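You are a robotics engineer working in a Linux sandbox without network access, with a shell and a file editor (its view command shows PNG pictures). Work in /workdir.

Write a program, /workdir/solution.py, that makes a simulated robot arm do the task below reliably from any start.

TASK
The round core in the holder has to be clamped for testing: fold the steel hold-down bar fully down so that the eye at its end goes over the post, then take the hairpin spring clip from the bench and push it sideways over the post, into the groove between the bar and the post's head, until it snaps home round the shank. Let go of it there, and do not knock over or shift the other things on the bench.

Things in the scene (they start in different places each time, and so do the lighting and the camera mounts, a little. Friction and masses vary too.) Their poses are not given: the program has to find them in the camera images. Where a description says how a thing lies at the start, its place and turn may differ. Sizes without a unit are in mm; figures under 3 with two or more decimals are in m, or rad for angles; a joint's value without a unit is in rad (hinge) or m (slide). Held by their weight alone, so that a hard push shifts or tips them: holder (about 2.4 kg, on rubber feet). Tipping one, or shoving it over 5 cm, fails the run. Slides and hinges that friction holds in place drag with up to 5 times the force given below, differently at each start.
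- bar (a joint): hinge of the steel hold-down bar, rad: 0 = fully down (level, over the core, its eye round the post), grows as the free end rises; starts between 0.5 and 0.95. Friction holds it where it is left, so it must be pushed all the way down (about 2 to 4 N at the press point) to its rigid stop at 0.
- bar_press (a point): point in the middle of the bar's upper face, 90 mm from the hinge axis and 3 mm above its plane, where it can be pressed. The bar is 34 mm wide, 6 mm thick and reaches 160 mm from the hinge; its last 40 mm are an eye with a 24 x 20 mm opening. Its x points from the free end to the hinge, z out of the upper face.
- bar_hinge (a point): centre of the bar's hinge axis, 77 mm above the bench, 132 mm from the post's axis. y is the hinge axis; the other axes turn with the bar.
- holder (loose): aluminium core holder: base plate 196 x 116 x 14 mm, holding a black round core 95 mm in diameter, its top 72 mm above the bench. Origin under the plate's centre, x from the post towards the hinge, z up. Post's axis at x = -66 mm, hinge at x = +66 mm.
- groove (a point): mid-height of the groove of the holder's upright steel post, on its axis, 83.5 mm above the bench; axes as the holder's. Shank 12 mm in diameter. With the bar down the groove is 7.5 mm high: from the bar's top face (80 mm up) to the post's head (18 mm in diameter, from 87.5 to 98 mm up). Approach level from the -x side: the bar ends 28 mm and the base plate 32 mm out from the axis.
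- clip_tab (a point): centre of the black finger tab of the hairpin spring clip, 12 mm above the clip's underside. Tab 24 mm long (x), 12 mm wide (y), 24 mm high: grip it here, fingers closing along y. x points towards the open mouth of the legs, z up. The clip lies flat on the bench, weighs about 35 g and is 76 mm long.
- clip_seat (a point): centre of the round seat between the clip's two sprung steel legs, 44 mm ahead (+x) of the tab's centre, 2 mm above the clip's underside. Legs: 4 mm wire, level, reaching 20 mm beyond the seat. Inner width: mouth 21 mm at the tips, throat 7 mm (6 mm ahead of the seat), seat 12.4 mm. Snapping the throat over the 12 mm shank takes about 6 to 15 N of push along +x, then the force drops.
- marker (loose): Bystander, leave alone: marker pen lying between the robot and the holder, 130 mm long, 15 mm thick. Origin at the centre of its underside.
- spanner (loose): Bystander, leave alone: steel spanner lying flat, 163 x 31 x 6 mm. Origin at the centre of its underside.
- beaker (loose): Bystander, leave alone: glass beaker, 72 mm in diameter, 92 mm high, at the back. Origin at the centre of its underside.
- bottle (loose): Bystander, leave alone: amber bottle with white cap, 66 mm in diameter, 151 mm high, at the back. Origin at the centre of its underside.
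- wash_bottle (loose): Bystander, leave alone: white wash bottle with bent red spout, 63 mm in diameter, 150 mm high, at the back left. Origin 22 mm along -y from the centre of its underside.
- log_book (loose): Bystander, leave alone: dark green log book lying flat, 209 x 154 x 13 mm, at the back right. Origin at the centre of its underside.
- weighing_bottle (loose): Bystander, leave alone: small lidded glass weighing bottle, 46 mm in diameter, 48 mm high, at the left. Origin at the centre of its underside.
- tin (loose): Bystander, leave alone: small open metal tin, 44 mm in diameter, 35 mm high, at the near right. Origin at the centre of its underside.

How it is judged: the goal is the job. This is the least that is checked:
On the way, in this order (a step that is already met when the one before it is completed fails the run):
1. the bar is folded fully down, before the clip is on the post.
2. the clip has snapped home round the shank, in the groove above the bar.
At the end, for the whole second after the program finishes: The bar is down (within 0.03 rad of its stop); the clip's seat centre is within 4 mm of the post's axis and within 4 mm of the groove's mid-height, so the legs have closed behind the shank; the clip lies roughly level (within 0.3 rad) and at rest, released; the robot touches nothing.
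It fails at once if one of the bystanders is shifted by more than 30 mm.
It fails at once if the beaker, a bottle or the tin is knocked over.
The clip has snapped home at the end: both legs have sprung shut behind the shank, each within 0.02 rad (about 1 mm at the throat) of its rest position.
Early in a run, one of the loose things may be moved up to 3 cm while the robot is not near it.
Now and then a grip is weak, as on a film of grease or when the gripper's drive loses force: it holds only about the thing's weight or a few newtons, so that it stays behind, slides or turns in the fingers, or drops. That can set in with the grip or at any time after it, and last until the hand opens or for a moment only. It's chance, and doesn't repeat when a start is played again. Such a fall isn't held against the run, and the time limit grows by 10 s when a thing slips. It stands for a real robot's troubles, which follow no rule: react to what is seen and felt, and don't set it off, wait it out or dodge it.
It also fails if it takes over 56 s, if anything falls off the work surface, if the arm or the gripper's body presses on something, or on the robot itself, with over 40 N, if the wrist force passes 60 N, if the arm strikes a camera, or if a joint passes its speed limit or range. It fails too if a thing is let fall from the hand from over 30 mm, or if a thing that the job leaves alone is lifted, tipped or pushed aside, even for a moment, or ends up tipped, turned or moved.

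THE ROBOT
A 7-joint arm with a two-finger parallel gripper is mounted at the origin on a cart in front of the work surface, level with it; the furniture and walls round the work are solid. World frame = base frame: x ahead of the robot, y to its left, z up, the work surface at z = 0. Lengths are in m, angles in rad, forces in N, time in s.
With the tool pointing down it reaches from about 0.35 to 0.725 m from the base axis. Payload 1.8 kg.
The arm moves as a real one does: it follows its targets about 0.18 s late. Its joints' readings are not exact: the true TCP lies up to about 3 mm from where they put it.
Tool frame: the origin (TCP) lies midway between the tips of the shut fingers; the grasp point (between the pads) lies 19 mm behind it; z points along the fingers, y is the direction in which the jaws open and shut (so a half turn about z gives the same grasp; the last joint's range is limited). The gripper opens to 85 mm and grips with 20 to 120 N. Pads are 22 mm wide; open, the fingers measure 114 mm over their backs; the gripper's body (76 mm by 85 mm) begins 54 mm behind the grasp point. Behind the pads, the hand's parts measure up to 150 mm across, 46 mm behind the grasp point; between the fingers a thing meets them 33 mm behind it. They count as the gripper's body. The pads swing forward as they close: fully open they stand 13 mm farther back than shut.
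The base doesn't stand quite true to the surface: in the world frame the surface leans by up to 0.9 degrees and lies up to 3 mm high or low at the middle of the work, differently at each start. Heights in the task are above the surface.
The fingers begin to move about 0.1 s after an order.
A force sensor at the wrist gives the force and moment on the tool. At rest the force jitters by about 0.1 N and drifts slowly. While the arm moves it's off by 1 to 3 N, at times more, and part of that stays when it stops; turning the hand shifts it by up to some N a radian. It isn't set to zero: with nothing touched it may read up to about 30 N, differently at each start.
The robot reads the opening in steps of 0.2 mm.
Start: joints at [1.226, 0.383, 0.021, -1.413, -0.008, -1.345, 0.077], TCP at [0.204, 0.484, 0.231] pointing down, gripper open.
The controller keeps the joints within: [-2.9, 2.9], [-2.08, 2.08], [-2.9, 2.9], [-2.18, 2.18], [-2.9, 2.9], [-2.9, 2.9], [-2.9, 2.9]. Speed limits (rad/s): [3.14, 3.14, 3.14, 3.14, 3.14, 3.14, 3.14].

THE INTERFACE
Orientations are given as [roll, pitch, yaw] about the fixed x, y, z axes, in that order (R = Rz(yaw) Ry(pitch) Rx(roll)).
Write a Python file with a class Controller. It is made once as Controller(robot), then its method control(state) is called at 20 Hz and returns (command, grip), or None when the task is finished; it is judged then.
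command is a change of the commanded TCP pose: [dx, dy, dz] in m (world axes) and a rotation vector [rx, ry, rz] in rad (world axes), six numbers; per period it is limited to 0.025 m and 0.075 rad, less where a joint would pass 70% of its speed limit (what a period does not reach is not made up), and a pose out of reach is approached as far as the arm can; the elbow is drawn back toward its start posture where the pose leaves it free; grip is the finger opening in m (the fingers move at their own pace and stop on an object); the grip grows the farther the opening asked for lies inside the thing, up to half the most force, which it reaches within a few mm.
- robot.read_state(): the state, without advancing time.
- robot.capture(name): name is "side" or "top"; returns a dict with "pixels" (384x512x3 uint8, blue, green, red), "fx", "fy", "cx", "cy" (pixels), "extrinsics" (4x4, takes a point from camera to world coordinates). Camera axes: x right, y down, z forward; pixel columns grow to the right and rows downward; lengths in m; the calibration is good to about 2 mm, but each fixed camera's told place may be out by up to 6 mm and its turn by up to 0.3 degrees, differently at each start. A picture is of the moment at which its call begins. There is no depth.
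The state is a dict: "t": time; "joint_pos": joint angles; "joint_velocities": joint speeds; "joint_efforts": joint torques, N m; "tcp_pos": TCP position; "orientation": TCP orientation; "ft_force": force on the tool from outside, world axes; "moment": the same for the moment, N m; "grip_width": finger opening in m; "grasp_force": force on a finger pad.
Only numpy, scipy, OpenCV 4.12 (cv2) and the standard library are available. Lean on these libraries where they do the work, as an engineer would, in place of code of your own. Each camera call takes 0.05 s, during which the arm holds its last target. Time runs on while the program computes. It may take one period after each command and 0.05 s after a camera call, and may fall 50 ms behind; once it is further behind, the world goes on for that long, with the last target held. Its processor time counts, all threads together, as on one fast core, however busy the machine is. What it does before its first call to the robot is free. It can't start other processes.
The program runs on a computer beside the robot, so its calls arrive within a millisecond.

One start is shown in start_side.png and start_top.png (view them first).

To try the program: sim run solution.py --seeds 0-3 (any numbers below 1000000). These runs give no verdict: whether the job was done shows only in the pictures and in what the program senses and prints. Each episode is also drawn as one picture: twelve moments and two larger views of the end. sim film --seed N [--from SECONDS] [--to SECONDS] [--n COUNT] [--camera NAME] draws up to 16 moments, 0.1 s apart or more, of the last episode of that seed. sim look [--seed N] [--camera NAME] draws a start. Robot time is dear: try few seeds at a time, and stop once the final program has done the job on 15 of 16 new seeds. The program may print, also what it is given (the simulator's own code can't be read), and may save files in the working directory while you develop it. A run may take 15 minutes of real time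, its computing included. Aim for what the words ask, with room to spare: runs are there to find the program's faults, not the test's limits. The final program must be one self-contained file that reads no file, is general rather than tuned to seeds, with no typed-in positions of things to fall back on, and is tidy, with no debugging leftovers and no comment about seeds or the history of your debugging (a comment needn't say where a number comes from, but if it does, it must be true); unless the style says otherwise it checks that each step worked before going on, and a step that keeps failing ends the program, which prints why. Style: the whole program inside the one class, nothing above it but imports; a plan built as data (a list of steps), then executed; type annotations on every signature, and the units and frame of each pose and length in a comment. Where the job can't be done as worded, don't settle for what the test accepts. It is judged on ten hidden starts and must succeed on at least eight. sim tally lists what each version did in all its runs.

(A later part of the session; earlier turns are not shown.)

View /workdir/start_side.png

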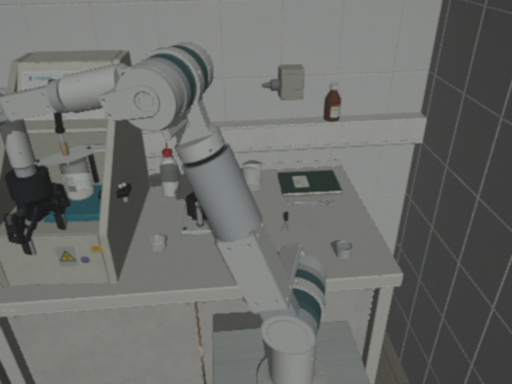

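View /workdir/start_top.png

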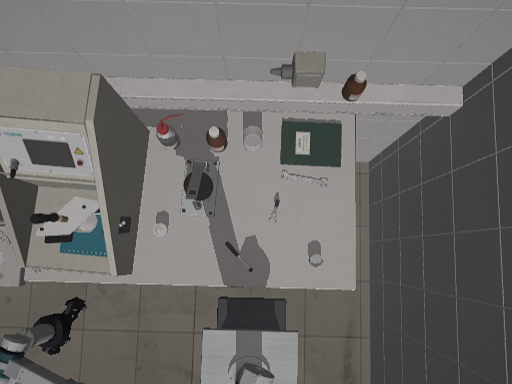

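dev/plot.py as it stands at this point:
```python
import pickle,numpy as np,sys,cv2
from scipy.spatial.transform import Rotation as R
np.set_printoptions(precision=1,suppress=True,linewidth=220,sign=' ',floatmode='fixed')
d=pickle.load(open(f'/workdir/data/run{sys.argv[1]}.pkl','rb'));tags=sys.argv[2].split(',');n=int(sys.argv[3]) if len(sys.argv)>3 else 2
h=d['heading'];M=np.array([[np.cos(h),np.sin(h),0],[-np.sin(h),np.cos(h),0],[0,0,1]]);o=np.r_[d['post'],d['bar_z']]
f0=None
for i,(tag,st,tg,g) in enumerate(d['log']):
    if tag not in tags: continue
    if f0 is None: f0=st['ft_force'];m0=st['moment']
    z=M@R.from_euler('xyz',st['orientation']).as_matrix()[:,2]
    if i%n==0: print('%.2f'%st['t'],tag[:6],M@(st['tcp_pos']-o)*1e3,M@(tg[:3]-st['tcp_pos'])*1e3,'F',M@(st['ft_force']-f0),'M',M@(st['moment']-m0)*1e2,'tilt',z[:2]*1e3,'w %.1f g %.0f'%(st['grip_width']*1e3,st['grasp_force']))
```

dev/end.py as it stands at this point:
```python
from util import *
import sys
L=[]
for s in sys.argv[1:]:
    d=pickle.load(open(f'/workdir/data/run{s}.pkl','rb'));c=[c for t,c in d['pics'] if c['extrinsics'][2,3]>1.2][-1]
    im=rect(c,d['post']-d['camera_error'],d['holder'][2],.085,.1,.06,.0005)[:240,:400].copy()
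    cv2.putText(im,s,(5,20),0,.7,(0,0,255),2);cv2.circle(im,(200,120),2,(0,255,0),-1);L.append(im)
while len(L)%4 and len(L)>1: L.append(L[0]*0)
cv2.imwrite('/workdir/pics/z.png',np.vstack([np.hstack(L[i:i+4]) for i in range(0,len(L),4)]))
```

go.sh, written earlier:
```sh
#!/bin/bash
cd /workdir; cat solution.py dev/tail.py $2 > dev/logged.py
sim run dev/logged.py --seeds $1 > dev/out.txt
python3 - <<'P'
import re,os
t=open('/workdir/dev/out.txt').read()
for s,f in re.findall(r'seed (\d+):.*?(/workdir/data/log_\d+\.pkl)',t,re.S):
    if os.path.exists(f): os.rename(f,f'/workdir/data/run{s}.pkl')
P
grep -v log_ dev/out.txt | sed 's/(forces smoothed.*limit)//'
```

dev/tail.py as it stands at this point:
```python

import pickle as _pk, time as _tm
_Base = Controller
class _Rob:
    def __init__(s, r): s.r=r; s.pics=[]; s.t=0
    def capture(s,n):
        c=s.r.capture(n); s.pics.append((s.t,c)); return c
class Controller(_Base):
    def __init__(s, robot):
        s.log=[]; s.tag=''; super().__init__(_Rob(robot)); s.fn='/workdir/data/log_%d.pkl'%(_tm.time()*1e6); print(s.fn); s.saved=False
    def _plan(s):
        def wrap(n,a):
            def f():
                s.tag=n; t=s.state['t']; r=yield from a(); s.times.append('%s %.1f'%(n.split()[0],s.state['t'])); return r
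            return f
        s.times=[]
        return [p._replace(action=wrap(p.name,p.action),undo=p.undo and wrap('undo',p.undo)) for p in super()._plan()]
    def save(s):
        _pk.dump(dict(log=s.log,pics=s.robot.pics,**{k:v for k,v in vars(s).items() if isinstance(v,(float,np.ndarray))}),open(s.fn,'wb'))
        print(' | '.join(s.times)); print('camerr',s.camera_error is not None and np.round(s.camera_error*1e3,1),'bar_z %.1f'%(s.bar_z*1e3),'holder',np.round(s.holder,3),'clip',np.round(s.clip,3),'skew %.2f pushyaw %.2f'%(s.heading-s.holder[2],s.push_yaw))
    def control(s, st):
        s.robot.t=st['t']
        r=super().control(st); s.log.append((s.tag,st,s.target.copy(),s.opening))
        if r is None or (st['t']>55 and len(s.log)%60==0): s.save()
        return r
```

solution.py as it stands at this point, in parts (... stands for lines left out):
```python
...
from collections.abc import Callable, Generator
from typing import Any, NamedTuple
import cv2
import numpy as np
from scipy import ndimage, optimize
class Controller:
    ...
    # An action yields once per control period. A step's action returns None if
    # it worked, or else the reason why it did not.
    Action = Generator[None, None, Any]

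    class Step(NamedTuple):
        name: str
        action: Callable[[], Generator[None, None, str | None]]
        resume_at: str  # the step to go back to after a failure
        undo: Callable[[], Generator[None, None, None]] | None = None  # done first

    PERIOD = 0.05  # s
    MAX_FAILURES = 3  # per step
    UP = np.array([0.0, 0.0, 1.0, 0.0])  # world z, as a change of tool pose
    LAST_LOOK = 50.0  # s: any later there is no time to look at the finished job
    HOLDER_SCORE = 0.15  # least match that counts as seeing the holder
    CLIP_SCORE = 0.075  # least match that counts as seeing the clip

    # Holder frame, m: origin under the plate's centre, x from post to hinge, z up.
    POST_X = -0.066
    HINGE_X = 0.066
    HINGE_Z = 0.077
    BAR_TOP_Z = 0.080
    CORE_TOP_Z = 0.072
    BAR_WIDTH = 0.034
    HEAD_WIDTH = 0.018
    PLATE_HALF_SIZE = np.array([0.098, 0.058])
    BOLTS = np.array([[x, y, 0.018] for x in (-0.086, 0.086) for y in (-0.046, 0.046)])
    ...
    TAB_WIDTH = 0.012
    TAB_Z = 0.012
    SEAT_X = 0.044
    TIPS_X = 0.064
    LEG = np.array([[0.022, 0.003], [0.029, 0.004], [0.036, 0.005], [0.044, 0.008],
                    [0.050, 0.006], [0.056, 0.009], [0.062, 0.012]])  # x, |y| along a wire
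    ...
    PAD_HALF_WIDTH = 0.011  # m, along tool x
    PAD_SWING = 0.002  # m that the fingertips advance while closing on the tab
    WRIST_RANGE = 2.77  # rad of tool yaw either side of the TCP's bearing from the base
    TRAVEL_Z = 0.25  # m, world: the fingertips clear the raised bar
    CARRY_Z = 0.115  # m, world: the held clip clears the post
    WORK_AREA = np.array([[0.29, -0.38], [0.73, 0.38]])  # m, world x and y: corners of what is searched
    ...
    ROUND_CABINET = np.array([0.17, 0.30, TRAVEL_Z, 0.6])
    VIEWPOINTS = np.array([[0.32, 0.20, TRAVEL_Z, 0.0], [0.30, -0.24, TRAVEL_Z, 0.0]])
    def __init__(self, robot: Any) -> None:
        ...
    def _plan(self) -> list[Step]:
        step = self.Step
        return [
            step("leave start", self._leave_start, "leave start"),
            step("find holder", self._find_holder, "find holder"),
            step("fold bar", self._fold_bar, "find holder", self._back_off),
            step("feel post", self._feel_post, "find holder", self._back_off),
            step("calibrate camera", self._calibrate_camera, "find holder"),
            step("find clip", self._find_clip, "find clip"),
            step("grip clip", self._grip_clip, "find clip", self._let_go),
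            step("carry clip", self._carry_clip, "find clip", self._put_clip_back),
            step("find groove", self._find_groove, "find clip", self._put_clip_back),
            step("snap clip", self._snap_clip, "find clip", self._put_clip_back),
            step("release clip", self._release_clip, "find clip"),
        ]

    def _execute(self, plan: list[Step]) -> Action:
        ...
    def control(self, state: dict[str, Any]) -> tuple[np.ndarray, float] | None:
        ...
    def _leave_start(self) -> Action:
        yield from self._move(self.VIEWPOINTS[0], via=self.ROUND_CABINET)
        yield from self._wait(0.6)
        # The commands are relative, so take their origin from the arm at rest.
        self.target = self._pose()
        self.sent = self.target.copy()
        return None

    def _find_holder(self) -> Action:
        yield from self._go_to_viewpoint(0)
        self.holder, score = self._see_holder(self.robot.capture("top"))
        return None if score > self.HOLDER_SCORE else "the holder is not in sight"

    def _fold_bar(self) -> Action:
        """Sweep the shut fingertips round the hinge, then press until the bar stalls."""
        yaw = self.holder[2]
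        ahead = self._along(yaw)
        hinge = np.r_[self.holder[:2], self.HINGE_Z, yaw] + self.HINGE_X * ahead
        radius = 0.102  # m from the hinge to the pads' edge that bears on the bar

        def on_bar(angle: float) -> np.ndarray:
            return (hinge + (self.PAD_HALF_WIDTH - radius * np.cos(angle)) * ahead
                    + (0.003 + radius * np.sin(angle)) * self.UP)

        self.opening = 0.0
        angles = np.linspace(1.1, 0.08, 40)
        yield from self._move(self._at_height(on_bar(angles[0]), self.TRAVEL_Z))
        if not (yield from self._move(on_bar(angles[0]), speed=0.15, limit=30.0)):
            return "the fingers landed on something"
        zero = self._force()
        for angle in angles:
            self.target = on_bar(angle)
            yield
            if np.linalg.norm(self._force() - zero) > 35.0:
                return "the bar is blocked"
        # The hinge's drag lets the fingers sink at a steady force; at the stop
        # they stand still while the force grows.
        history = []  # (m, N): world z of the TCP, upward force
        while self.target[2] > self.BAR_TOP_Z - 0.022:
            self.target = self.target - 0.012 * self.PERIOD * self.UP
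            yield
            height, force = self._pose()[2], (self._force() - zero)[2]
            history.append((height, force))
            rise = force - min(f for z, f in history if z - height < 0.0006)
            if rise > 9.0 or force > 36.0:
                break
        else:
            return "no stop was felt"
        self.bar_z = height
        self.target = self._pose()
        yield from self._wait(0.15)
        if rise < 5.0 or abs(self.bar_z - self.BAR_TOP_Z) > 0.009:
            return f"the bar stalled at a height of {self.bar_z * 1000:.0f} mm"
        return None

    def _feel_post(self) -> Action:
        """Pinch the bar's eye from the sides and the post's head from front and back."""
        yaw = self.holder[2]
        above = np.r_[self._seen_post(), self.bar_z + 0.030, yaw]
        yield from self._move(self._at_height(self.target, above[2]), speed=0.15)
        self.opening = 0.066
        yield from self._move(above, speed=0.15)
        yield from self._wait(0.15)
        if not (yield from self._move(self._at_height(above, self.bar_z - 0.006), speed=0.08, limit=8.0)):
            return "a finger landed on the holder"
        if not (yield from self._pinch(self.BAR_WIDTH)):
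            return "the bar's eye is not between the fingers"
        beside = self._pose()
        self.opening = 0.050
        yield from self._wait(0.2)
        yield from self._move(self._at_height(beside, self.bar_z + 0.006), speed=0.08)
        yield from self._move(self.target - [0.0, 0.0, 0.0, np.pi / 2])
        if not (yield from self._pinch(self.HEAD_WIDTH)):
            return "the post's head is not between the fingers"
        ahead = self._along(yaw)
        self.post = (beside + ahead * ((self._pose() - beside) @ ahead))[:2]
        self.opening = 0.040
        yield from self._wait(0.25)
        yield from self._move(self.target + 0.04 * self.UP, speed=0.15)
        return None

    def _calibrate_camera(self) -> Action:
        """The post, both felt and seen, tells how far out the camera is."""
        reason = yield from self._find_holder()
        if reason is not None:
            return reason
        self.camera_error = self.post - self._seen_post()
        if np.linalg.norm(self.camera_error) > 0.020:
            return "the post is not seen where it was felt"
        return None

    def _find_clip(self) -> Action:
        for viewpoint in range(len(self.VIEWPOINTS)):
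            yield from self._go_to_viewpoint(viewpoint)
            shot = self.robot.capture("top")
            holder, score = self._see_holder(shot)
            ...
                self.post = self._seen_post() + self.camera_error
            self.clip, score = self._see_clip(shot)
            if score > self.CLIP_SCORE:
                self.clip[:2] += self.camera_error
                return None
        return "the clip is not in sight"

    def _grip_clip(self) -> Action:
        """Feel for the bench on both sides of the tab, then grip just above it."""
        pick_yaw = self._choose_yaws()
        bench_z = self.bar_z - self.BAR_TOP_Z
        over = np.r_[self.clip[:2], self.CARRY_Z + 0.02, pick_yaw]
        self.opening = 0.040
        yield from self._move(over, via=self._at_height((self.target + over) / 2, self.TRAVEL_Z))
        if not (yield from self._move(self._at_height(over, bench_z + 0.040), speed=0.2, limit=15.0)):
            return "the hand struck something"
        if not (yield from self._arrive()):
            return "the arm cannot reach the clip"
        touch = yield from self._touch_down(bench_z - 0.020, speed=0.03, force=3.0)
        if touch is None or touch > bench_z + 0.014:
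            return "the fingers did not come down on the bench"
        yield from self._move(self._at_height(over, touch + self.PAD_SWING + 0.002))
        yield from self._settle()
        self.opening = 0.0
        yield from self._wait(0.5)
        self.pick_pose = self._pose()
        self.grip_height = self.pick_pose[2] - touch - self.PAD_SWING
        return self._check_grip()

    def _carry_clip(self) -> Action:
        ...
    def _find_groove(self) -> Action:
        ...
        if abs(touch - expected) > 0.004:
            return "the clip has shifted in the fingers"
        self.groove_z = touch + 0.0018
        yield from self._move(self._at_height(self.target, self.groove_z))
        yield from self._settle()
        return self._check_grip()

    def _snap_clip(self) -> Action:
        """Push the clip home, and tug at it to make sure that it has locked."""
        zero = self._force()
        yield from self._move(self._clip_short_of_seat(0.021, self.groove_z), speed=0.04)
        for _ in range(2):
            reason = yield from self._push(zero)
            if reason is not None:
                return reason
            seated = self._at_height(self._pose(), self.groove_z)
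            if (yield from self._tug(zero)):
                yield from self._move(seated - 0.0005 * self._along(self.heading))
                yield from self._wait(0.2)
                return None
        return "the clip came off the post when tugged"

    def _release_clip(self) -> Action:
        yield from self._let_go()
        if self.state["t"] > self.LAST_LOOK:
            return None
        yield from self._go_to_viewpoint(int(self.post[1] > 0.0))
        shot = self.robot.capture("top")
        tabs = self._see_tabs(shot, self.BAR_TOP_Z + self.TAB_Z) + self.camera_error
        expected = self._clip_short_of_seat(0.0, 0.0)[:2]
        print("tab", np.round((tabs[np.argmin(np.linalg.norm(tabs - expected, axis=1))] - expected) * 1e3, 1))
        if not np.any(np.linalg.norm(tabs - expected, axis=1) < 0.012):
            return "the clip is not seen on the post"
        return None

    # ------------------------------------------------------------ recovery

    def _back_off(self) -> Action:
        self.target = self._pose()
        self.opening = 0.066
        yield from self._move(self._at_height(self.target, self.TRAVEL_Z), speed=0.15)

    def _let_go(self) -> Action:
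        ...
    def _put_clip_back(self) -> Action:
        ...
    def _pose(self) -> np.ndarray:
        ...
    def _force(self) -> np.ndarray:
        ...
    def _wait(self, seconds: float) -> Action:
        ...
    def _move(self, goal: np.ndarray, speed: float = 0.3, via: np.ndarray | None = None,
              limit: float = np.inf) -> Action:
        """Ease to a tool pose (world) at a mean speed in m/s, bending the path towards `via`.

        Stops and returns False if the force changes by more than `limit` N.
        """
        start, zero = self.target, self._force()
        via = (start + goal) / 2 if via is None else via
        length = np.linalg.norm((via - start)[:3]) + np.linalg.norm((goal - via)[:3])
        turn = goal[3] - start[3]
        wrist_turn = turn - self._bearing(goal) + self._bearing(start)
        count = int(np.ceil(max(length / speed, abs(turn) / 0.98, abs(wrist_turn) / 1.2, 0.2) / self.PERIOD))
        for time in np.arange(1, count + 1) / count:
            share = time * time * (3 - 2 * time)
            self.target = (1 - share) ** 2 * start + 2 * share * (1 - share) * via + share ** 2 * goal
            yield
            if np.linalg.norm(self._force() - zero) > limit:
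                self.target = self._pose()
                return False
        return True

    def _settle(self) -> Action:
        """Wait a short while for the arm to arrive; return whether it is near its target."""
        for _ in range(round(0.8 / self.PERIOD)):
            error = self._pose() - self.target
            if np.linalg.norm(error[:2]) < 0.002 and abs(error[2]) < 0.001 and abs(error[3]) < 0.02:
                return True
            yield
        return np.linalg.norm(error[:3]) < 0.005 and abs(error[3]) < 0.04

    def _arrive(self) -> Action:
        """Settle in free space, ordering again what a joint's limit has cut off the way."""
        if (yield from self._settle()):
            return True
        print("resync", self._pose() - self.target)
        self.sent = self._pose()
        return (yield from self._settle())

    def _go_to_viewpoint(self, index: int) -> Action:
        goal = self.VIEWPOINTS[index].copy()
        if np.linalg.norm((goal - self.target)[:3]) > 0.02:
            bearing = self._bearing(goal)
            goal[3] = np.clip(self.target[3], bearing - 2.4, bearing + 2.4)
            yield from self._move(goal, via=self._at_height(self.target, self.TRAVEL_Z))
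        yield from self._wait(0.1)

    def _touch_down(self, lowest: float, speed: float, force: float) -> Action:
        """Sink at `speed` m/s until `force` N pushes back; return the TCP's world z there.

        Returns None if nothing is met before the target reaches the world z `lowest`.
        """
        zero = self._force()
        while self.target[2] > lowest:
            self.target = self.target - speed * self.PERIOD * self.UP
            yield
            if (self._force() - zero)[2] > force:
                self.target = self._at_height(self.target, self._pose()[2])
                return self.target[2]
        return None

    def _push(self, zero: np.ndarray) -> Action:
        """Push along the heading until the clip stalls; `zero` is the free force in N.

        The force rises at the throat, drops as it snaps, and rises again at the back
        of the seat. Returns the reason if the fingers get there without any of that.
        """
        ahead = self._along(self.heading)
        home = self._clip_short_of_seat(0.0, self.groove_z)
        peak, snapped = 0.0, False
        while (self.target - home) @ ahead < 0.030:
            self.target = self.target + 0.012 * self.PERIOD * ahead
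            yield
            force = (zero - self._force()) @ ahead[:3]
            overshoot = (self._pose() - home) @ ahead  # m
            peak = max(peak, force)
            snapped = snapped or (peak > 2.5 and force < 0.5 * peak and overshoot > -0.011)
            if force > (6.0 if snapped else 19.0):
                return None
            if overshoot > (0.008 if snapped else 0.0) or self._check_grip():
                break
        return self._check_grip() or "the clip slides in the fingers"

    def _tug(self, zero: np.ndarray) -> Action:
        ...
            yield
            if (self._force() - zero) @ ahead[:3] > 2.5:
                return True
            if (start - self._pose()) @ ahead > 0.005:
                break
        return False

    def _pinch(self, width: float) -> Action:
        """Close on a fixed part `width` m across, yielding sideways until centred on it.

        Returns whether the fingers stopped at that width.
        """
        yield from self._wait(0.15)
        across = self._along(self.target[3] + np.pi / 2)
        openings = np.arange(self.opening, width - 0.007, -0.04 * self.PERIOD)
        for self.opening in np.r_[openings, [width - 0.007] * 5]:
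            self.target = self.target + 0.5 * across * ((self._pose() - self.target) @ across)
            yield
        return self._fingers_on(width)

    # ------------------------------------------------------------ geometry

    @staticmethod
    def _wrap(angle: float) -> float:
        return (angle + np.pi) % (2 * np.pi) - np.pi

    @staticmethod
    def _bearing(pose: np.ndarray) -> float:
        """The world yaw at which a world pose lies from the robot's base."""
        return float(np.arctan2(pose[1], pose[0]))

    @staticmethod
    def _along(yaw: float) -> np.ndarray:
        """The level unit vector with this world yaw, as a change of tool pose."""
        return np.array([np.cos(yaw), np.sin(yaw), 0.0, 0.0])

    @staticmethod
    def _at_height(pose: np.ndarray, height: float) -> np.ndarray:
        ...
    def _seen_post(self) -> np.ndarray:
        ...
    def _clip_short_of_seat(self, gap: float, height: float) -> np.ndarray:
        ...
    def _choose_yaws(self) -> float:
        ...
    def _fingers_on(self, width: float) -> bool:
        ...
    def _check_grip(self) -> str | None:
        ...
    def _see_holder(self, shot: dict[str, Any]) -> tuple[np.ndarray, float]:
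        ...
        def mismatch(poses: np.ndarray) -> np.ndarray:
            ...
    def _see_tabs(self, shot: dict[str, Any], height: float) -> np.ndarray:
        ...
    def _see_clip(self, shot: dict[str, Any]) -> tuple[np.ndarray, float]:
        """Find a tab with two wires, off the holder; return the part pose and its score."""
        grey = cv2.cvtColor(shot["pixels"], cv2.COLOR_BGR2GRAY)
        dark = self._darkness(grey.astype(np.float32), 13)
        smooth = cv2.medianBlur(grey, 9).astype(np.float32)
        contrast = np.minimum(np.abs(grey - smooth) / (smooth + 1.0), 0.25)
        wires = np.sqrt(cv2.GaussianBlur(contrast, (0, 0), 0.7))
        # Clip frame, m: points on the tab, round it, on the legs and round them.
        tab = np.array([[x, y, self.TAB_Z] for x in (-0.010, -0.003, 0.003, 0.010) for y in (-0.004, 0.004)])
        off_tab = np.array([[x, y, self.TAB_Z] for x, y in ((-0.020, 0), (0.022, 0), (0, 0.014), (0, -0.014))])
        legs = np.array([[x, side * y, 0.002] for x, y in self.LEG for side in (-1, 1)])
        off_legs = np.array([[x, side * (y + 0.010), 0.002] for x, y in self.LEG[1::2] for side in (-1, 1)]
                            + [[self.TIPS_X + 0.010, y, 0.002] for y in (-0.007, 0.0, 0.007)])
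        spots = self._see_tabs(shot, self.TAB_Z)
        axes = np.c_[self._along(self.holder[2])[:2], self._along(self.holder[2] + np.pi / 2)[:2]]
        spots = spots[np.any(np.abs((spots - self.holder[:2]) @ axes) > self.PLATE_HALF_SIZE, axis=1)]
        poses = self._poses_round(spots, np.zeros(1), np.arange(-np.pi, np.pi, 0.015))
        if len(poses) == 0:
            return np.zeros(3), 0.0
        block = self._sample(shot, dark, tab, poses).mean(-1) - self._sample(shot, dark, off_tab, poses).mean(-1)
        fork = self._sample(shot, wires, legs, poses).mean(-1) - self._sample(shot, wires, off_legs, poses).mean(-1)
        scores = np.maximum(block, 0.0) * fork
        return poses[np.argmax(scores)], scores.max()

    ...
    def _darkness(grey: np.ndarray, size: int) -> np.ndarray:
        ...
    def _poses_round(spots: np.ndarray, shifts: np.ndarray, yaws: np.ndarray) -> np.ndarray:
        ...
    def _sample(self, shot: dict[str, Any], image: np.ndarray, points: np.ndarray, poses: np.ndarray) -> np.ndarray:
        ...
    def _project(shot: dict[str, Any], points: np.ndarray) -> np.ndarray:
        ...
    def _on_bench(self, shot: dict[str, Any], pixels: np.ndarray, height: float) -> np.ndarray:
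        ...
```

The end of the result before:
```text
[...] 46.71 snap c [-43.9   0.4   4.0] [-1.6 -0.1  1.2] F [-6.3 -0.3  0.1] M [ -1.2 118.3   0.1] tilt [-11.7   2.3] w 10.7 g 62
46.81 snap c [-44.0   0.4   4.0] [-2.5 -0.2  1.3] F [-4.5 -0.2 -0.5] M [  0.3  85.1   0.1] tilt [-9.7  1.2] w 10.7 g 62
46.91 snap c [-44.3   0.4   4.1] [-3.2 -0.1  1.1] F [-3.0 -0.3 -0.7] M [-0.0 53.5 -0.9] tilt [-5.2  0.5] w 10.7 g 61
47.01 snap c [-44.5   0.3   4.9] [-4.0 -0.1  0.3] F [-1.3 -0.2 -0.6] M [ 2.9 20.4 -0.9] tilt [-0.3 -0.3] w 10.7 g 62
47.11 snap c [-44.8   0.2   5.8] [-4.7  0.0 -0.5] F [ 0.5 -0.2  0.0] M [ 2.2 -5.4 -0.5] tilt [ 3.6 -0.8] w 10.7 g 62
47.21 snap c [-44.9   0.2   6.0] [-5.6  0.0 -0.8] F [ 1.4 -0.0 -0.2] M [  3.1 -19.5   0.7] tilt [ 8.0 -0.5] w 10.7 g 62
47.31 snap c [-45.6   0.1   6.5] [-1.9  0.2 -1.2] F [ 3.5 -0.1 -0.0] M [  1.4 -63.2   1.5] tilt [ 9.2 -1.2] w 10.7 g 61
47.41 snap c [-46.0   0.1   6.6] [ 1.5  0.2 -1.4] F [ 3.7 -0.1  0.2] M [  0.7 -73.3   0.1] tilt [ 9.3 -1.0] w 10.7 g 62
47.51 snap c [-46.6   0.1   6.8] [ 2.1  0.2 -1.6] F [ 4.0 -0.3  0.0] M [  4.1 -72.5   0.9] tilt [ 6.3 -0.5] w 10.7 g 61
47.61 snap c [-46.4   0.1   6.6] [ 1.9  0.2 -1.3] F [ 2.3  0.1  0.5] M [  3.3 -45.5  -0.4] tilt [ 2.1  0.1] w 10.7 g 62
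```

```bash
cd /workdir; sim film --seed 10 --from 1.5 --to 6 --n 16 --camera top; python3 dev/plot.py 10 "fold bar,feel post" 5
```

```text
picture: /workdir/pics/part_0_10.png
2.05 fold b [-159.7  -25.4  171.1] [ 7.6  0.3 -1.1] F [-0.0  0.3  0.1] M [-0.3 -1.4  0.0] tilt [ 1.4  1.1] w 0.0 g 0
2.30 fold b [-142.7  -26.5  170.3] [65.7  7.2 -1.3] F [-0.2 -1.1 -0.4] M [-2.1  4.6 -0.1] tilt [-2.9 -2.6] w 0.0 g 0
2.55 fold b [-64.9 -18.2 170.0] [92.7  7.0 -2.3] F [ 0.2  0.1  1.4] M [ 3.6  6.9 -2.7] tilt [-4.0 -1.9] w 0.0 g 0
2.80 fold b [ 38.0 -11.0 168.7] [64.9  5.6 -2.0] F [ 0.2  1.4 -1.1] M [ 3.1  0.6 -5.6] tilt [ 2.8 -3.3] w 0.0 g 0
3.05 fold b [103.7 -12.0 166.1] [  7.5   7.2 -14.0] F [ 1.4  0.3 -0.6] M [ 1.5 -3.0 -6.4] tilt [ 2.6 -4.7] w 0.0 g 0
3.30 fold b [112.8  -6.8 146.4] [ -1.5   2.0 -44.4] F [-0.5  0.2  0.0] M [ 3.8  3.6 -8.0] tilt [ 4.2  2.2] w 0.0 g 0
3.55 fold b [110.6  -2.0 101.9] [ -1.7  -2.8 -15.6] F [ 0.1  0.7 -1.5] M [ 6.4  6.9 -7.4] tilt [-0.1  4.5] w 0.0 g 0
3.80 fold b [107.4  -5.1  83.7] [-9.7  0.3 -4.5] F [ 0.5 -0.1  0.1] M [ 4.5  4.6 -7.5] tilt [-2.6 -0.0] w 0.0 g 0
4.05 fold b [97.4 -7.0 77.7] [-10.1   2.2  -7.0] F [ 0.7  0.2 -0.3] M [ 1.6  5.3 -6.1] tilt [-0.2 -1.2] w 0.0 g 0
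4.30 fold b [86.8 -6.3 69.6] [-8.5  1.5 -8.8] F [-0.0  0.3  0.5] M [ 4.9  5.6 -7.6] tilt [ 0.1 -0.0] w 0.0 g 0
4.55 fold b [78.4 -6.2 60.7] [ -7.8   1.4 -10.7] F [ 0.5 -0.3  2.4] M [ 4.7  2.7 -9.5] tilt [ 2.5  0.1] w 0.0 g 1
4.80 fold b [69.4 -6.2 49.5] [ -4.9   1.4 -11.3] F [-0.2  0.0  3.4] M [ 4.6 17.8 -8.9] tilt [-2.1 -0.8] w -0.0 g 1
5.05 fold b [63.6 -6.2 37.1] [ -3.8   1.4 -11.4] F [-0.5 -0.5  2.6] M [ 1.0 22.5 -7.9] tilt [-1.3 -0.5] w -0.0 g 1
5.30 fold b [59.6 -6.0 26.3] [ -2.7   1.3 -13.6] F [-0.6 -0.9  2.8] M [-8.2 31.4 -7.3] tilt [ 1.8  1.1] w -0.0 g 1
5.55 fold b [56.5 -5.6 12.2] [-0.6  0.8 -8.7] F [-1.3 -0.9  1.9] M [-16.0  34.9  -7.1] tilt [ 1.0 -0.4] w -0.0 g 1
5.80 fold b [55.6 -5.4  3.8] [ 0.3  0.7 -3.3] F [-1.4 -0.9  1.9] M [-12.4  37.8  -5.3] tilt [-0.7  0.4] w -0.0 g 1
6.05 fold b [55.7 -5.4  0.5] [ 0.2  0.6 -2.9] F [-1.4 -0.3  2.0] M [-5.6 41.7 -7.3] tilt [-1.0  1.2] w -0.0 g 1
6.30 fold b [55.7 -5.3 -0.1] [-0.0 -0.0  0.1] F [-5.7 -1.4 14.4] M [-24.7 124.3  -5.6] tilt [-0.3  1.2] w 0.0 g 7
6.55 feel p [55.6 -5.5  0.3] [  0.1   0.1  29.7] F [-0.3  0.7  0.4] M [13.2 10.6 -5.8] tilt [-1.1  0.9] w 0.0 g 0
6.80 feel p [53.9 -8.1 25.8] [-36.3   3.4   4.2] F [ 2.0  1.4  0.3] M [14.1 -3.6 -8.0] tilt [ 4.7  2.2] w 13.4 g 0
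7.05 feel p [18.7 -2.8 30.5] [-4.1 -1.9 -1.7] F [-1.0  1.5 -0.4] M [10.3 18.6 -7.5] tilt [-4.6  4.8] w 50.7 g 0
7.30 feel p [16.1 -6.1 26.9] [ -1.6   1.4 -23.5] F [ 0.0 -0.6  0.6] M [ 3.0  8.2 -7.5] tilt [ 3.7  1.4] w 66.0 g 0
7.55 feel p [15.1 -6.4  2.9] [-0.5  1.7 -8.9] F [ 0.2 -0.2 -0.2] M [ 3.1  5.7 -5.9] tilt [ 1.7 -0.5] w 66.0 g 0
7.80 feel p [14.5 -5.5 -4.9] [ 0.1  0.1 -1.1] F [ 0.4  0.1 -0.0] M [ 3.5  5.4 -7.5] tilt [ 0.4  0.2] w 66.0 g 0
8.05 feel p [14.7 -6.6 -5.7] [-0.1  0.2 -0.3] F [ 0.3 -0.0  0.0] M [ 2.8  5.2 -5.8] tilt [-0.2  0.1] w 56.0 g 0
8.30 feel p [15.4 -5.9 -6.5] [-0.8 -0.5  0.5] F [-0.4  0.8  0.9] M [10.8 11.5 -5.1] tilt [ 1.7  4.3] w 46.0 g 0
8.55 feel p [14.7 -1.2 -6.1] [-0.1 -0.9  0.1] F [ 3.4  6.9  4.3] M [139.2 -53.3  -8.5] tilt [  1.8  13.0] w 36.2 g 3
8.80 feel p [14.7 -0.0 -5.4] [-0.1 -0.1 -0.6] F [ 2.6  4.3  0.4] M [120.9 -40.4  -7.8] tilt [  2.0  11.2] w 31.7 g 59
9.05 feel p [14.9 -1.9 -5.8] [-0.3  1.8 -0.2] F [ 1.8  3.7 -2.3] M [ 65.3 -32.0  -6.7] tilt [ 1.2 -0.7] w 37.7 g 2
9.30 feel p [14.6 -7.0 -5.5] [  0.0   6.9  11.5] F [ 0.5 -0.2 -1.1] M [ 3.8  4.3 -6.6] tilt [ -6.1 -10.0] w 50.1 g 0
9.55 feel p [13.5 -0.9  3.9] [ 1.2  0.9  2.1] F [-0.1  0.2 -0.2] M [ 5.2  5.5 -7.9] tilt [-3.3 -3.1] w 50.1 g 0
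9.80 feel p [ 13.5   0.3   7.5] [ 1.2 -0.3 -1.5] F [-0.1 -0.9  0.3] M [  6.4   7.9 -11.9] tilt [ 0.7  0.7] w 50.1 g 0
10.05 feel p [ 13.5   0.6   8.3] [ 1.2 -0.6 -2.3] F [-0.1 -0.2 -1.0] M [ 13.1  10.2 -16.9] tilt [ 1.4  1.8] w 50.1 g 0
10.30 feel p [ 13.3   0.7   8.2] [ 1.3 -0.7 -2.2] F [ 0.6 -0.3  0.5] M [ 20.6  15.4 -21.3] tilt [ 1.0  2.0] w 50.1 g 0
10.55 feel p [ 13.3   0.8   8.2] [ 1.4 -0.9 -2.2] F [ 1.2 -0.6 -0.2] M [ 28.4  11.7 -18.2] tilt [ 0.8  2.2] w 50.1 g 0
10.80 feel p [ 13.2   0.9   8.1] [ 1.5 -1.0 -2.1] F [ 0.8 -0.4  0.4] M [ 33.6   9.9 -13.0] tilt [ 0.7  2.4] w 50.1 g 0
11.05 feel p [ 13.2   0.9   8.2] [ 1.5 -1.0 -2.2] F [ 0.8 -0.5 -0.3] M [36.9  8.1 -9.7] tilt [ 0.8  2.3] w 50.1 g 0
11.30 feel p [ 14.9   0.8   6.6] [-0.4 -0.8 -0.6] F [ 1.1 -0.4 -0.2] M [36.8  6.8 -9.7] tilt [ 1.3  0.3] w 48.1 g 0
11.55 feel p [ 10.6   1.4   5.9] [ 0.9 -1.4  0.1] F [-4.8 -0.5  4.6] M [ 26.3 129.2  -9.3] tilt [-9.2  4.2] w 38.1 g 3
11.80 feel p [ 5.7  1.6  6.2] [ 1.0 -1.5 -0.2] F [-6.9 -1.4  6.9] M [ 12.9 170.7  -9.0] tilt [-13.0   4.8] w 28.1 g 4
12.05 feel p [ 0.7  1.8  6.3] [ 1.0 -1.6 -0.3] F [-7.1 -1.4  7.0] M [ 10.7 171.4 -11.3] tilt [-13.4   5.1] w 18.1 g 4
12.30 feel p [ 0.0  1.7  6.7] [ 0.0 -1.6 -0.7] F [-2.0  0.1  3.7] M [49.6 82.0 -9.9] tilt [-3.7  5.1] w 13.8 g 58
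12.55 feel p [ 3.4 -3.8  6.3] [-3.3  4.0 -0.3] F [ 1.3 -1.7 -0.1] M [31.1  2.0 -9.3] tilt [ 7.1 -8.2] w 27.3 g 0
12.80 feel p [ 0.6 -2.6 10.2] [-0.5  2.8 32.9] F [ 2.2  0.2 -1.4] M [ 38.0   3.6 -12.2] tilt [ 1.4 -1.9] w 40.0 g 0
```

View /workdir/pics/part_0_10.png

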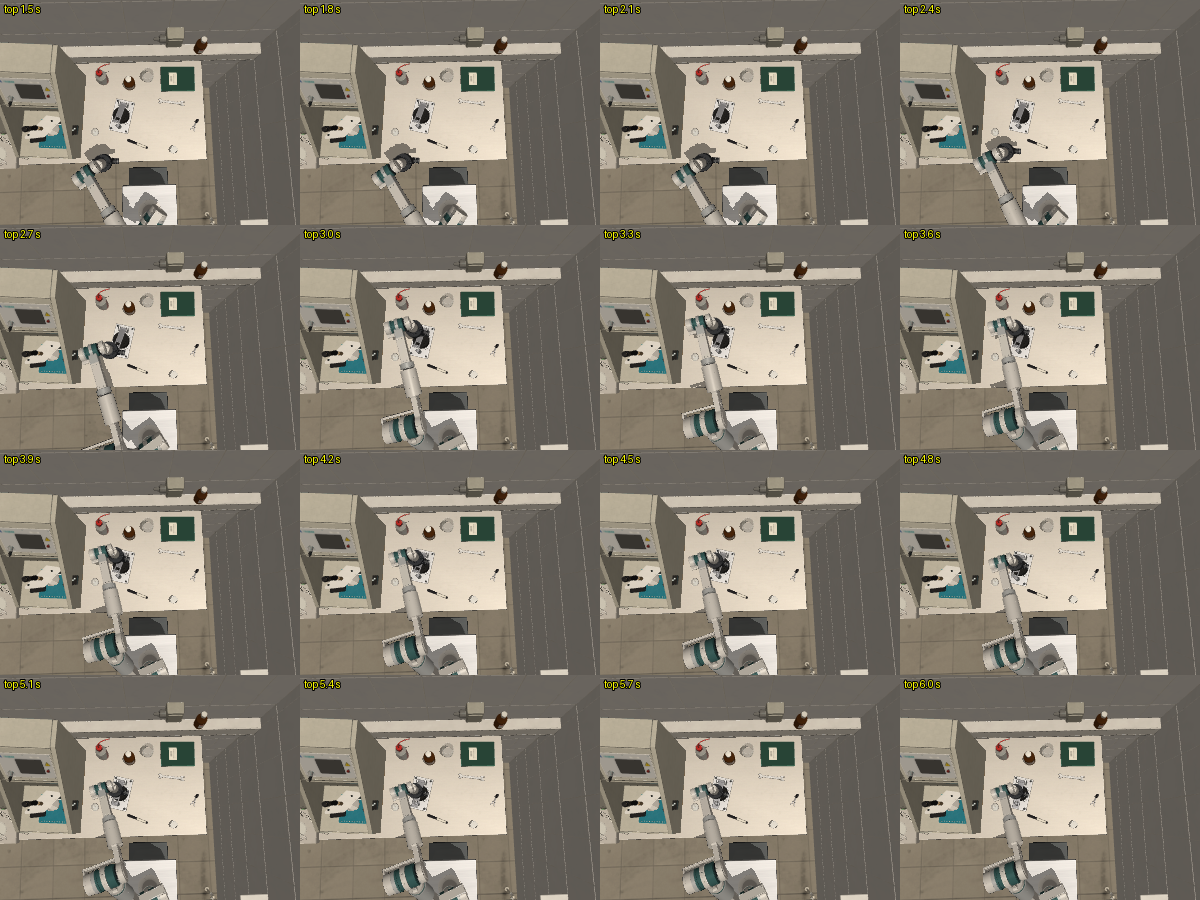

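```bash
cd /workdir; cat solution.py > dev/watch.py; cat >> dev/watch.py <<'E'
_B=Controller
class Controller(_B):
    def _plan(s): return [s.Step('a',s._leave_start,'a'),s.Step('b',s.watch,'b')]
    def watch(s):
        last=None
        while s.state['t']<9:
            c=s.robot.capture('top'); s.holder,_=s._see_holder(c); p,_=s._see_clip(c); v=np.r_[s.holder,p]
            if last is None or np.abs(v-last)[[0,1,3,4]].max()>0.0015: print('%.2f'%s.state['t'],v.round(3)); last=v
            yield from s._wait(0.2)
E
sim run dev/watch.py --seeds 8-11 | grep -v -e peaks -e drawn
```

```text
seed 8: ran (10.45 s, 0.3 s of it while the program computed)
  printed:
    1.85 [ 0.51   0.24   0.194  0.468 -0.245 -1.312]
    2.40 [ 0.51   0.24   0.194  0.485 -0.24  -1.312]
    9.2 s: done, the bar is down and the clip is on the post
seed 9: ran (10.4 s, 0.5 s of it while the program computed)
  printed:
    1.85 [ 0.596  0.124  0.187  0.558 -0.1   -2.092]
    2.60 [ 0.596  0.124  0.185  0.544 -0.08  -2.107]
    9.1 s: done, the bar is down and the clip is on the post
seed 10: ran (10.37 s, 0.47 s of it while the program computed)
  printed:
    1.85 [ 0.566  0.158 -0.252  0.524 -0.298  2.633]
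    4.58 [ 0.553  0.168 -0.251  0.524 -0.298  2.633]
    9.1 s: done, the bar is down and the clip is on the post
seed 11: ran (10.4 s, 0.5 s of it while the program computed)
  printed:
    1.85 [ 0.582  0.108 -0.331  0.502 -0.195  1.163]
    2.98 [ 0.582  0.108 -0.331  0.508 -0.216  1.163]
    9.1 s: done, the bar is down and the clip is on the post
4 run
```

```bash
cd /workdir; python3 - <<'E'
s=open('solution.py').read()
def rep(a,b,new):
    global s
    i=s.index(a); j=s.index(b,i); s=s[:i]+new+s[j:]
def sub(a,b):
    global s
    assert a in s,a
    s=s.replace(a,b)
rep('            step("leave start"',"        ]\n",'''            step("leave start", self._leave_start, "leave start"),
            step("find holder", self._find_holder, "find holder"),
            step("fold bar", self._fold_bar, "find holder", self._back_off),
            step("check holder after folding", self._check_holder, "find holder"),
            step("feel post", self._feel_post, "find holder", self._back_off),
            step("check holder after feeling", self._check_holder, "feel post"),
            step("find clip", self._find_clip, "find clip"),
            step("grip clip", self._grip_clip, "find clip", self._let_go),
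            step("carry clip", self._carry_clip, "find clip", self._put_clip_back),
            step("find groove", self._find_groove, "find clip", self._put_clip_back),
            step("snap clip", self._snap_clip, "inspect", self._put_clip_back),
            step("release clip", self._release_clip, "release clip"),
            step("inspect", self._inspect, "find clip"),
''')
sub("the step to go back to after","the step to go on with after")
rep("    def _find_holder","    def _fold_bar",'''    def _find_holder(self) -> Action:
        for viewpoint in self._viewpoints_by_distance():
            holder, score = self._see_holder((yield from self._look_from(viewpoint)))
            if score > self.HOLDER_SCORE:
                self.holder = holder
                return None
        return "the holder is not in sight"

    def _check_holder(self) -> Action:
        before = self._seen_post()
        reason = yield from self._find_holder()
        shift = np.linalg.norm(self._seen_post() - before)
        return f"the holder has moved by {shift * 1000:.0f} mm" if shift > 0.005 else reason

''')
rep("    def _feel_post","    def _grip_clip",'''    def _feel_post(self) -> Action:
        """Pinch the bar's eye from the sides and the post's head from front and back."""
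        yaw = self.holder[2]
        above = np.r_[self._seen_post(), self.bar_z + 0.035, yaw]
        self.opening = 0.062
        yield from self._move(above, via=self._at_height(above, self.TRAVEL_Z))
        if not (yield from self._move(self._at_height(above, self.bar_z - 0.006), speed=0.08, limit=8.0)):
            return "a finger landed on the holder"
        on_bar = yield from self._pinch(self.BAR_WIDTH, then_open=0.050)
        if on_bar is None:
            return "the bar's eye is not between the fingers"
        yield from self._move(self._at_height(on_bar, self.bar_z + 0.006), speed=0.08)
        yield from self._move(self.target - [0.0, 0.0, 0.0, np.pi / 2])
        on_head = yield from self._pinch(self.HEAD_WIDTH, then_open=0.040)
        if on_head is None:
            return "the post's head is not between the fingers"
        ahead = self._along(yaw)
        self.post = (on_bar + ahead * ((on_head - on_bar) @ ahead))[:2]
        self.camera_error = self.post - self._seen_post()
        yield from self._move(self.target + 0.03 * self.UP, speed=0.15)
        return None

    def _find_clip(self) -> Action:
        for viewpoint in self._viewpoints_by_distance():
            shot = yield from self._look_from(viewpoint)
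            holder, score = self._see_holder(shot)
            if score > self.HOLDER_SCORE and np.linalg.norm((holder - self.holder)[:2]) < 0.040:
                self.holder = holder
                self.post = self._seen_post() + self.camera_error
            self.clip, score = self._see_clip(shot)
            if score > self.CLIP_SCORE:
                self.clip[:2] += self.camera_error
                return None
        return "the clip is not in sight"

''')
sub('''        self.target = self._pose()
        yield from self._wait(0.15)
        if rise < 5.0 or abs(self.bar_z - self.BAR_TOP_Z) > 0.009:
            return f"the bar stalled at a height of {self.bar_z * 1000:.0f} mm"
''','''        if rise < 5.0 or abs(self.bar_z - self.BAR_TOP_Z) > 0.010:
            return f"the bar stalled at a height of {self.bar_z * 1000:.0f} mm"
        yield from self._move(self.target + 0.04 * self.UP, speed=0.15)
''')
sub("> 35.0:","> 30.0:"); sub("force > 36.0","force > 33.0")
rep("    def _snap_clip","    # ------------------------------------------------------------ recovery",'''    def _snap_clip(self) -> Action:
        """Push the clip home, and tug at it to make sure that it has locked."""
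        zero = self._force()
        yield from self._move(self._clip_short_of_seat(0.021, self.groove_z), speed=0.04)
        for _ in range(2):
            stalled = yield from self._push(zero)
            seated = self._at_height(self._pose(), self.groove_z)
            if (yield from self._tug(zero)):
                self.target = seated
                yield from self._wait(0.4)
                return None
            if not stalled:
                return self._check_grip() or "the clip slides in the fingers"
        return "the clip does not lock on the post"

    def _release_clip(self) -> Action:
        yield from self._let_go()
        return None if self.state["grip_width"] > 2 * self.TAB_WIDTH else "the fingers did not open"

    def _inspect(self) -> Action:
        """Look whether the tab stands where a seated clip puts it."""
        viewpoint = self.VIEWPOINTS[np.argmax(np.abs(self.VIEWPOINTS[:, 1] - self.post[1]))]
        shot = yield from self._look_from(viewpoint)
        tabs = self._see_tabs(shot, self.bar_z + self.TAB_Z) + self.camera_error
        offsets = tabs - self._clip_short_of_seat(0.0, 0.0)[:2]
        ahead, aside = (np.abs(offsets @ self._axes(self.heading))).T
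        print("tab", np.round(offsets[np.argmin(ahead + aside)] @ self._axes(self.heading) * 1e3, 1))
        return None if np.any((ahead < 0.007) & (aside < 0.015)) else "the clip is not seen on the post"

''')
sub('''        self.opening = 0.066
        yield from self._move(self._at_height(self.target, self.TRAVEL_Z)''','''        yield from self._move(self._at_height(self.target, self.TRAVEL_Z)''')
rep("    def _go_to_viewpoint","    def _touch_down",'''    def _viewpoints_by_distance(self) -> np.ndarray:
        return self.VIEWPOINTS[np.argsort(np.linalg.norm((self.VIEWPOINTS - self.target)[:, :2], axis=1))]

    def _look_from(self, viewpoint: np.ndarray) -> Action:
        """Withdraw to a viewpoint (tool pose, world; any yaw will do) and return the top picture."""
        if np.linalg.norm((viewpoint - self.target)[:3]) > 0.02:
            bearing = self._bearing(viewpoint)
            goal = np.r_[viewpoint[:3], np.clip(self.target[3], bearing - 2.4, bearing + 2.4)]
            yield from self._move(goal, via=np.r_[max(self.target[0], 0.40), self.target[1], goal[2:]])
        yield from self._wait(0.1)
        return self.robot.capture("top")

''')
sub('''        of the seat. Returns the reason if the fingers get there without any of that.''','''        of the seat. Returns False if the fingers run on instead of stalling.''')
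sub('''            if force > (6.0 if snapped else 19.0):
                return None
            if overshoot > (0.008 if snapped else 0.0) or self._check_grip():
                break
        return self._check_grip() or "the clip slides in the fingers"
''','''            if force > (5.0 if snapped else 19.0):
                return True
            if overshoot > (0.008 if snapped else 0.001) or not self._fingers_on(self.TAB_WIDTH):
                break
        return False
''')
sub("> 2.5:\n                return True","> 2.2:\n                return True")
rep("    def _pinch","    # ------------------------------------------------------------ geometry",'''    def _pinch(self, width: float, then_open: float) -> Action:
        """Close on a fixed part `width` m across, yielding sideways, and open to `then_open` m.

        Returns the tool pose (world) centred on the part, or None if it was not there.
        """
        yield from self._wait(0.15)
        across = self._along(self.target[3] + np.pi / 2)
        tight = width - 0.007
        for opening in np.r_[np.arange(self.opening, tight, -0.04 * self.PERIOD), [tight] * 5]:
            self.opening = opening
            self.target = self.target + 0.5 * across * ((self._pose() - self.target) @ across)
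            yield
        centred = self._pose() if self._fingers_on(width) else None
        self.opening = then_open
        yield from self._wait(0.2)
        return centred

''')
sub('''    @staticmethod
    def _at_height''','''    @staticmethod
    def _axes(yaw: float) -> np.ndarray:
        """The level x and y axes of a frame with this world yaw, as columns."""
        return np.array([[np.cos(yaw), -np.sin(yaw)], [np.sin(yaw), np.cos(yaw)]])

    @staticmethod
    def _at_height''')
rep("        axes = np.c_[self._along","        poses = self._poses_round(spots, np.zeros(1)",'''        from_holder = (spots - self.holder[:2]) @ self._axes(self.holder[2])
        spots = spots[np.any(np.abs(from_holder) > self.PLATE_HALF_SIZE, axis=1)]
''')
sub("    LAST_LOOK = 50.0  # s: any later there is no time to look at the finished job\n","")
open('solution.py','w').write(s)
E
sed -i "s/(st\['t'\]>55 and len(s.log)%60==0)/(st['t']>55 and len(s.log)%100==0)/" dev/tail.py
time dev/go.sh 8-15; python3 dev/end.py 8 9 10 11 12 13 14 15
```

View /workdir/pics/z.png

```text
seed 8: ran (49.66 s, 0.21 s of it while the program computed)
  peaks : {'wrist_N': 19.5, 'joint_speed': 0.42}
  printed:
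    26.2 s: 'find groove' failed: the legs did not meet the bar
    land 1.0 1.6
    tab [ 0.7 -0.4]
    48.2 s: done, the bar is down and the clip is on the post
    leave 1.9 | find 1.9 | fold 6.8 | check 8.0 | feel 14.7 | check 15.7 | find 15.9 | grip 21.3 | carry 24.1 | find 26.2 | undo 31.0 | find 32.4 | grip 37.1 | carry 39.9 | find 41.5 | snap 45.2 | release 46.1 | inspect 48.2
    camerr [0.8 4.2] bar_z 80.4 holder [0.509 0.24  0.194] clip [ 0.483 -0.241 -1.312] skew 0.00 pushyaw 0.19
seed 9: ran (35.55 s)
  peaks : {'wrist_N': 25.58, 'joint_speed': 0.41}
  printed:
    land 1.3 2.7
    tab [ 0.7 -1.3]
    34.2 s: done, the bar is down and the clip is on the post
    leave 1.9 | find 1.9 | fold 7.5 | check 9.1 | feel 16.1 | check 17.4 | find 17.5 | grip 22.5 | carry 26.2 | find 27.9 | snap 31.6 | release 32.4 | inspect 34.2
    camerr [-4.2  0.2] bar_z 79.2 holder [0.597 0.124 0.185] clip [ 0.54  -0.08  -2.107] skew 0.00 pushyaw 0.19
seed 10: ran (42.28 s, 0.08 s of it while the program computed)
  peaks : {'wrist_N': 16.86, 'joint_speed': 0.64}
  printed:
    7.8 s: 'check holder after folding' failed: the holder has moved by 17 mm
    land 0.5 2.4
    tab [ 2.  -4.1]
    40.9 s: done, the bar is down and the clip is on the post
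    leave 1.9 | find 1.9 | fold 6.5 | check 7.8 | find 8.1 | fold 12.6 | check 13.9 | feel 20.7 | check 21.8 | find 22.0 | grip 27.9 | carry 32.6 | find 34.2 | snap 38.1 | release 38.9 | inspect 40.9
    camerr [ 0.4 -2.3] bar_z 83.6 holder [ 0.553  0.168 -0.251] clip [ 0.525 -0.3    2.633] skew 0.00 pushyaw 2.89
seed 11: ran (72.41 s, 0.11 s of it while the program computed)
  peaks : {'wrist_N': 22.81, 'joint_speed': 0.59}
  printed:
    30.7 s: 'find groove' failed: the legs did not meet the bar
    47.6 s: 'find groove' failed: the legs did not meet the bar
    leave 1.9 | find 1.9 | fold 7.7 | check 9.2 | feel 16.2 | check 17.5 | find 17.7 | grip 25.0 | carry 28.5 | find 30.7 | undo 35.4 | find 36.9 | grip 41.9 | carry 45.4 | find 47.6 | undo 52.3 | find 53.8
    camerr [8.9 4.8] bar_z 77.1 holder [ 0.582  0.108 -0.333] clip [ 0.517 -0.204  1.208] skew 0.00 pushyaw -0.33
    leave 1.9 | find 1.9 | fold 7.7 | check 9.2 | feel 16.2 | check 17.5 | find 17.7 | grip 25.0 | carry 28.5 | find 30.7 | undo 35.4 | find 36.9 | grip 41.9 | carry 45.4 | find 47.6 | undo 52.3 | find 53.8 | grip 58.8
    camerr [8.9 4.8] bar_z 77.1 holder [ 0.582  0.108 -0.333] clip [ 0.517 -0.204  1.208] skew 0.00 pushyaw -0.33
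    land -0.3 2.9
    leave 1.9 | find 1.9 | fold 7.7 | check 9.2 | feel 16.2 | check 17.5 | find 17.7 | grip 25.0 | carry 28.5 | find 30.7 | undo 35.4 | find 36.9 | grip 41.9 | carry 45.4 | find 47.6 | undo 52.3 | find 53.8 | grip 58.8 | carry 62.3 | find 64.3
    camerr [8.9 4.8] bar_z 77.1 holder [ 0.582  0.108 -0.333] clip [ 0.517 -0.204  1.208] skew 0.00 pushyaw -0.33
    leave 1.9 | find 1.9 | fold 7.7 | check 9.2 | feel 16.2 | check 17.5 | find 17.7 | grip 25.0 | carry 28.5 | find 30.7 | undo 35.4 | find 36.9 | grip 41.9 | carry 45.4 | find 47.6 | undo 52.3 | find 53.8 | grip 58.8 | carry 62.3 | find 64.3 | snap 68.3 | release 69.1
    camerr [8.9 4.8] bar_z 77.1 holder [ 0.582  0.108 -0.333] clip [ 0.517 -0.204  1.208] skew 0.00 pushyaw -0.33
    tab [-0.5  1.6]
    71.1 s: done, the bar is down and the clip is on the post
    leave 1.9 | find 1.9 | fold 7.7 | check 9.2 | feel 16.2 | check 17.5 | find 17.7 | grip 25.0 | carry 28.5 | find 30.7 | undo 35.4 | find 36.9 | grip 41.9 | carry 45.4 | find 47.6 | undo 52.3 | find 53.8 | grip 58.8 | carry 62.3 | find 64.3 | snap 68.3 | release 69.1 | inspect 71.1
    camerr [8.9 4.8] bar_z 77.1 holder [ 0.582  0.108 -0.333] clip [ 0.517 -0.204  1.208] skew 0.00 pushyaw -0.33
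seed 12: ran (38.14 s, 0.24 s of it while the program computed)
  peaks : {'wrist_N': 21.29, 'joint_speed': 0.55}
  printed:
    land -0.2 2.3
    tab [-0.5 -3.8]
    36.8 s: done, the bar is down and the clip is on the post
    leave 1.9 | find 1.9 | fold 7.4 | check 8.7 | feel 15.5 | check 16.6 | find 16.7 | grip 24.6 | carry 28.2 | find 30.0 | snap 33.9 | release 34.8 | inspect 36.8
    camerr [-0.6 -1.4] bar_z 80.1 holder [ 0.548  0.156 -0.226] clip [ 0.533 -0.067  2.123] skew 0.00 pushyaw -0.23
seed 13: ran (39.88 s, 0.07 s of it while the program computed)
  peaks : {'wrist_N': 16.47, 'joint_speed': 0.6}
  printed:
    7.9 s: 'check holder after folding' failed: the holder has moved by 25 mm
    land 1.3 2.3
    tab [ 1.1 -3.7]
    38.5 s: done, the bar is down and the clip is on the post
    leave 1.9 | find 1.9 | fold 6.7 | check 7.9 | find 8.0 | fold 12.7 | check 14.0 | feel 20.8 | check 21.9 | find 22.0 | grip 27.6 | carry 29.9 | find 31.8 | snap 35.7 | release 36.5 | inspect 38.5
    camerr [-3.9 -0.8] bar_z 81.9 holder [ 0.553  0.167 -0.171] clip [ 0.473 -0.132 -0.502] skew 0.00 pushyaw -0.17
seed 14: stopped at 56.00 s: out of time (56.0 s, 0.21 s of it while the program computed)
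  peaks : {'wrist_N': 47.08, 'joint_speed': 0.56}
  printed:
    8.7 s: 'check holder after folding' failed: the holder has moved by 16 mm
    resync [ 0.0002671  -0.00495713  0.0003191  -0.0060323 ]
    land 0.6 2.4
    tab [ 2.9 16.1]
    41.4 s: 'inspect' failed: the clip is not seen on the post
    43.5 s: 'grip clip' failed: the hand struck something
    47.1 s: 'find clip' failed: the clip is not in sight
    49.3 s: 'find clip' failed: the clip is not in sight
    55.4 s: 'grip clip' failed: the fingers are 0.0 mm apart, not on the tab's sides
    leave 1.9 | find 1.9 | fold 7.4 | check 8.7 | find 8.8 | fold 13.7 | check 14.9 | feel 21.7 | check 22.8 | find 22.9 | grip 28.2 | carry 32.5 | find 34.7 | snap 38.7 | release 39.5 | inspect 41.4 | find 41.5 | grip 43.5 | undo 44.3 | find 47.1 | find 49.3 | find 49.4 | grip 55.4
    camerr [ 2.1 -3.7] bar_z 79.2 holder [0.527 0.165 0.273] clip [0.311 0.188 1.388] skew 0.00 pushyaw 0.27
seed 15: ran (34.55 s)
  peaks : {'wrist_N': 18.09, 'joint_speed': 0.59}
  printed:
    land 0.8 1.7
    tab [ 0.6 -3.4]
    33.2 s: done, the bar is down and the clip is on the post
    leave 1.9 | find 1.9 | fold 6.8 | check 8.1 | feel 14.9 | check 16.1 | find 16.3 | grip 22.1 | carry 24.3 | find 26.6 | snap 30.4 | release 31.2 | inspect 33.2
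    camerr [ 2.  -1.9] bar_z 79.7 holder [ 0.564  0.15  -0.327] clip [ 0.435 -0.089 -0.352] skew 0.00 pushyaw -0.33
seed 8 drawn, picture: /workdir/pics/film_40_8.png
seed 9 drawn, picture: /workdir/pics/film_40_9.png
seed 10 drawn, picture: /workdir/pics/film_40_10.png
seed 11 drawn, picture: /workdir/pics/film_40_11.png
seed 12 drawn, picture: /workdir/pics/film_40_12.png
seed 13 drawn, picture: /workdir/pics/film_40_13.png
seed 14 drawn, picture: /workdir/pics/film_40_14.png
seed 15 drawn, picture: /workdir/pics/film_40_15.png
8 run

real	4m18.844s
user	0m0.088s
sys	0m0.022s
```

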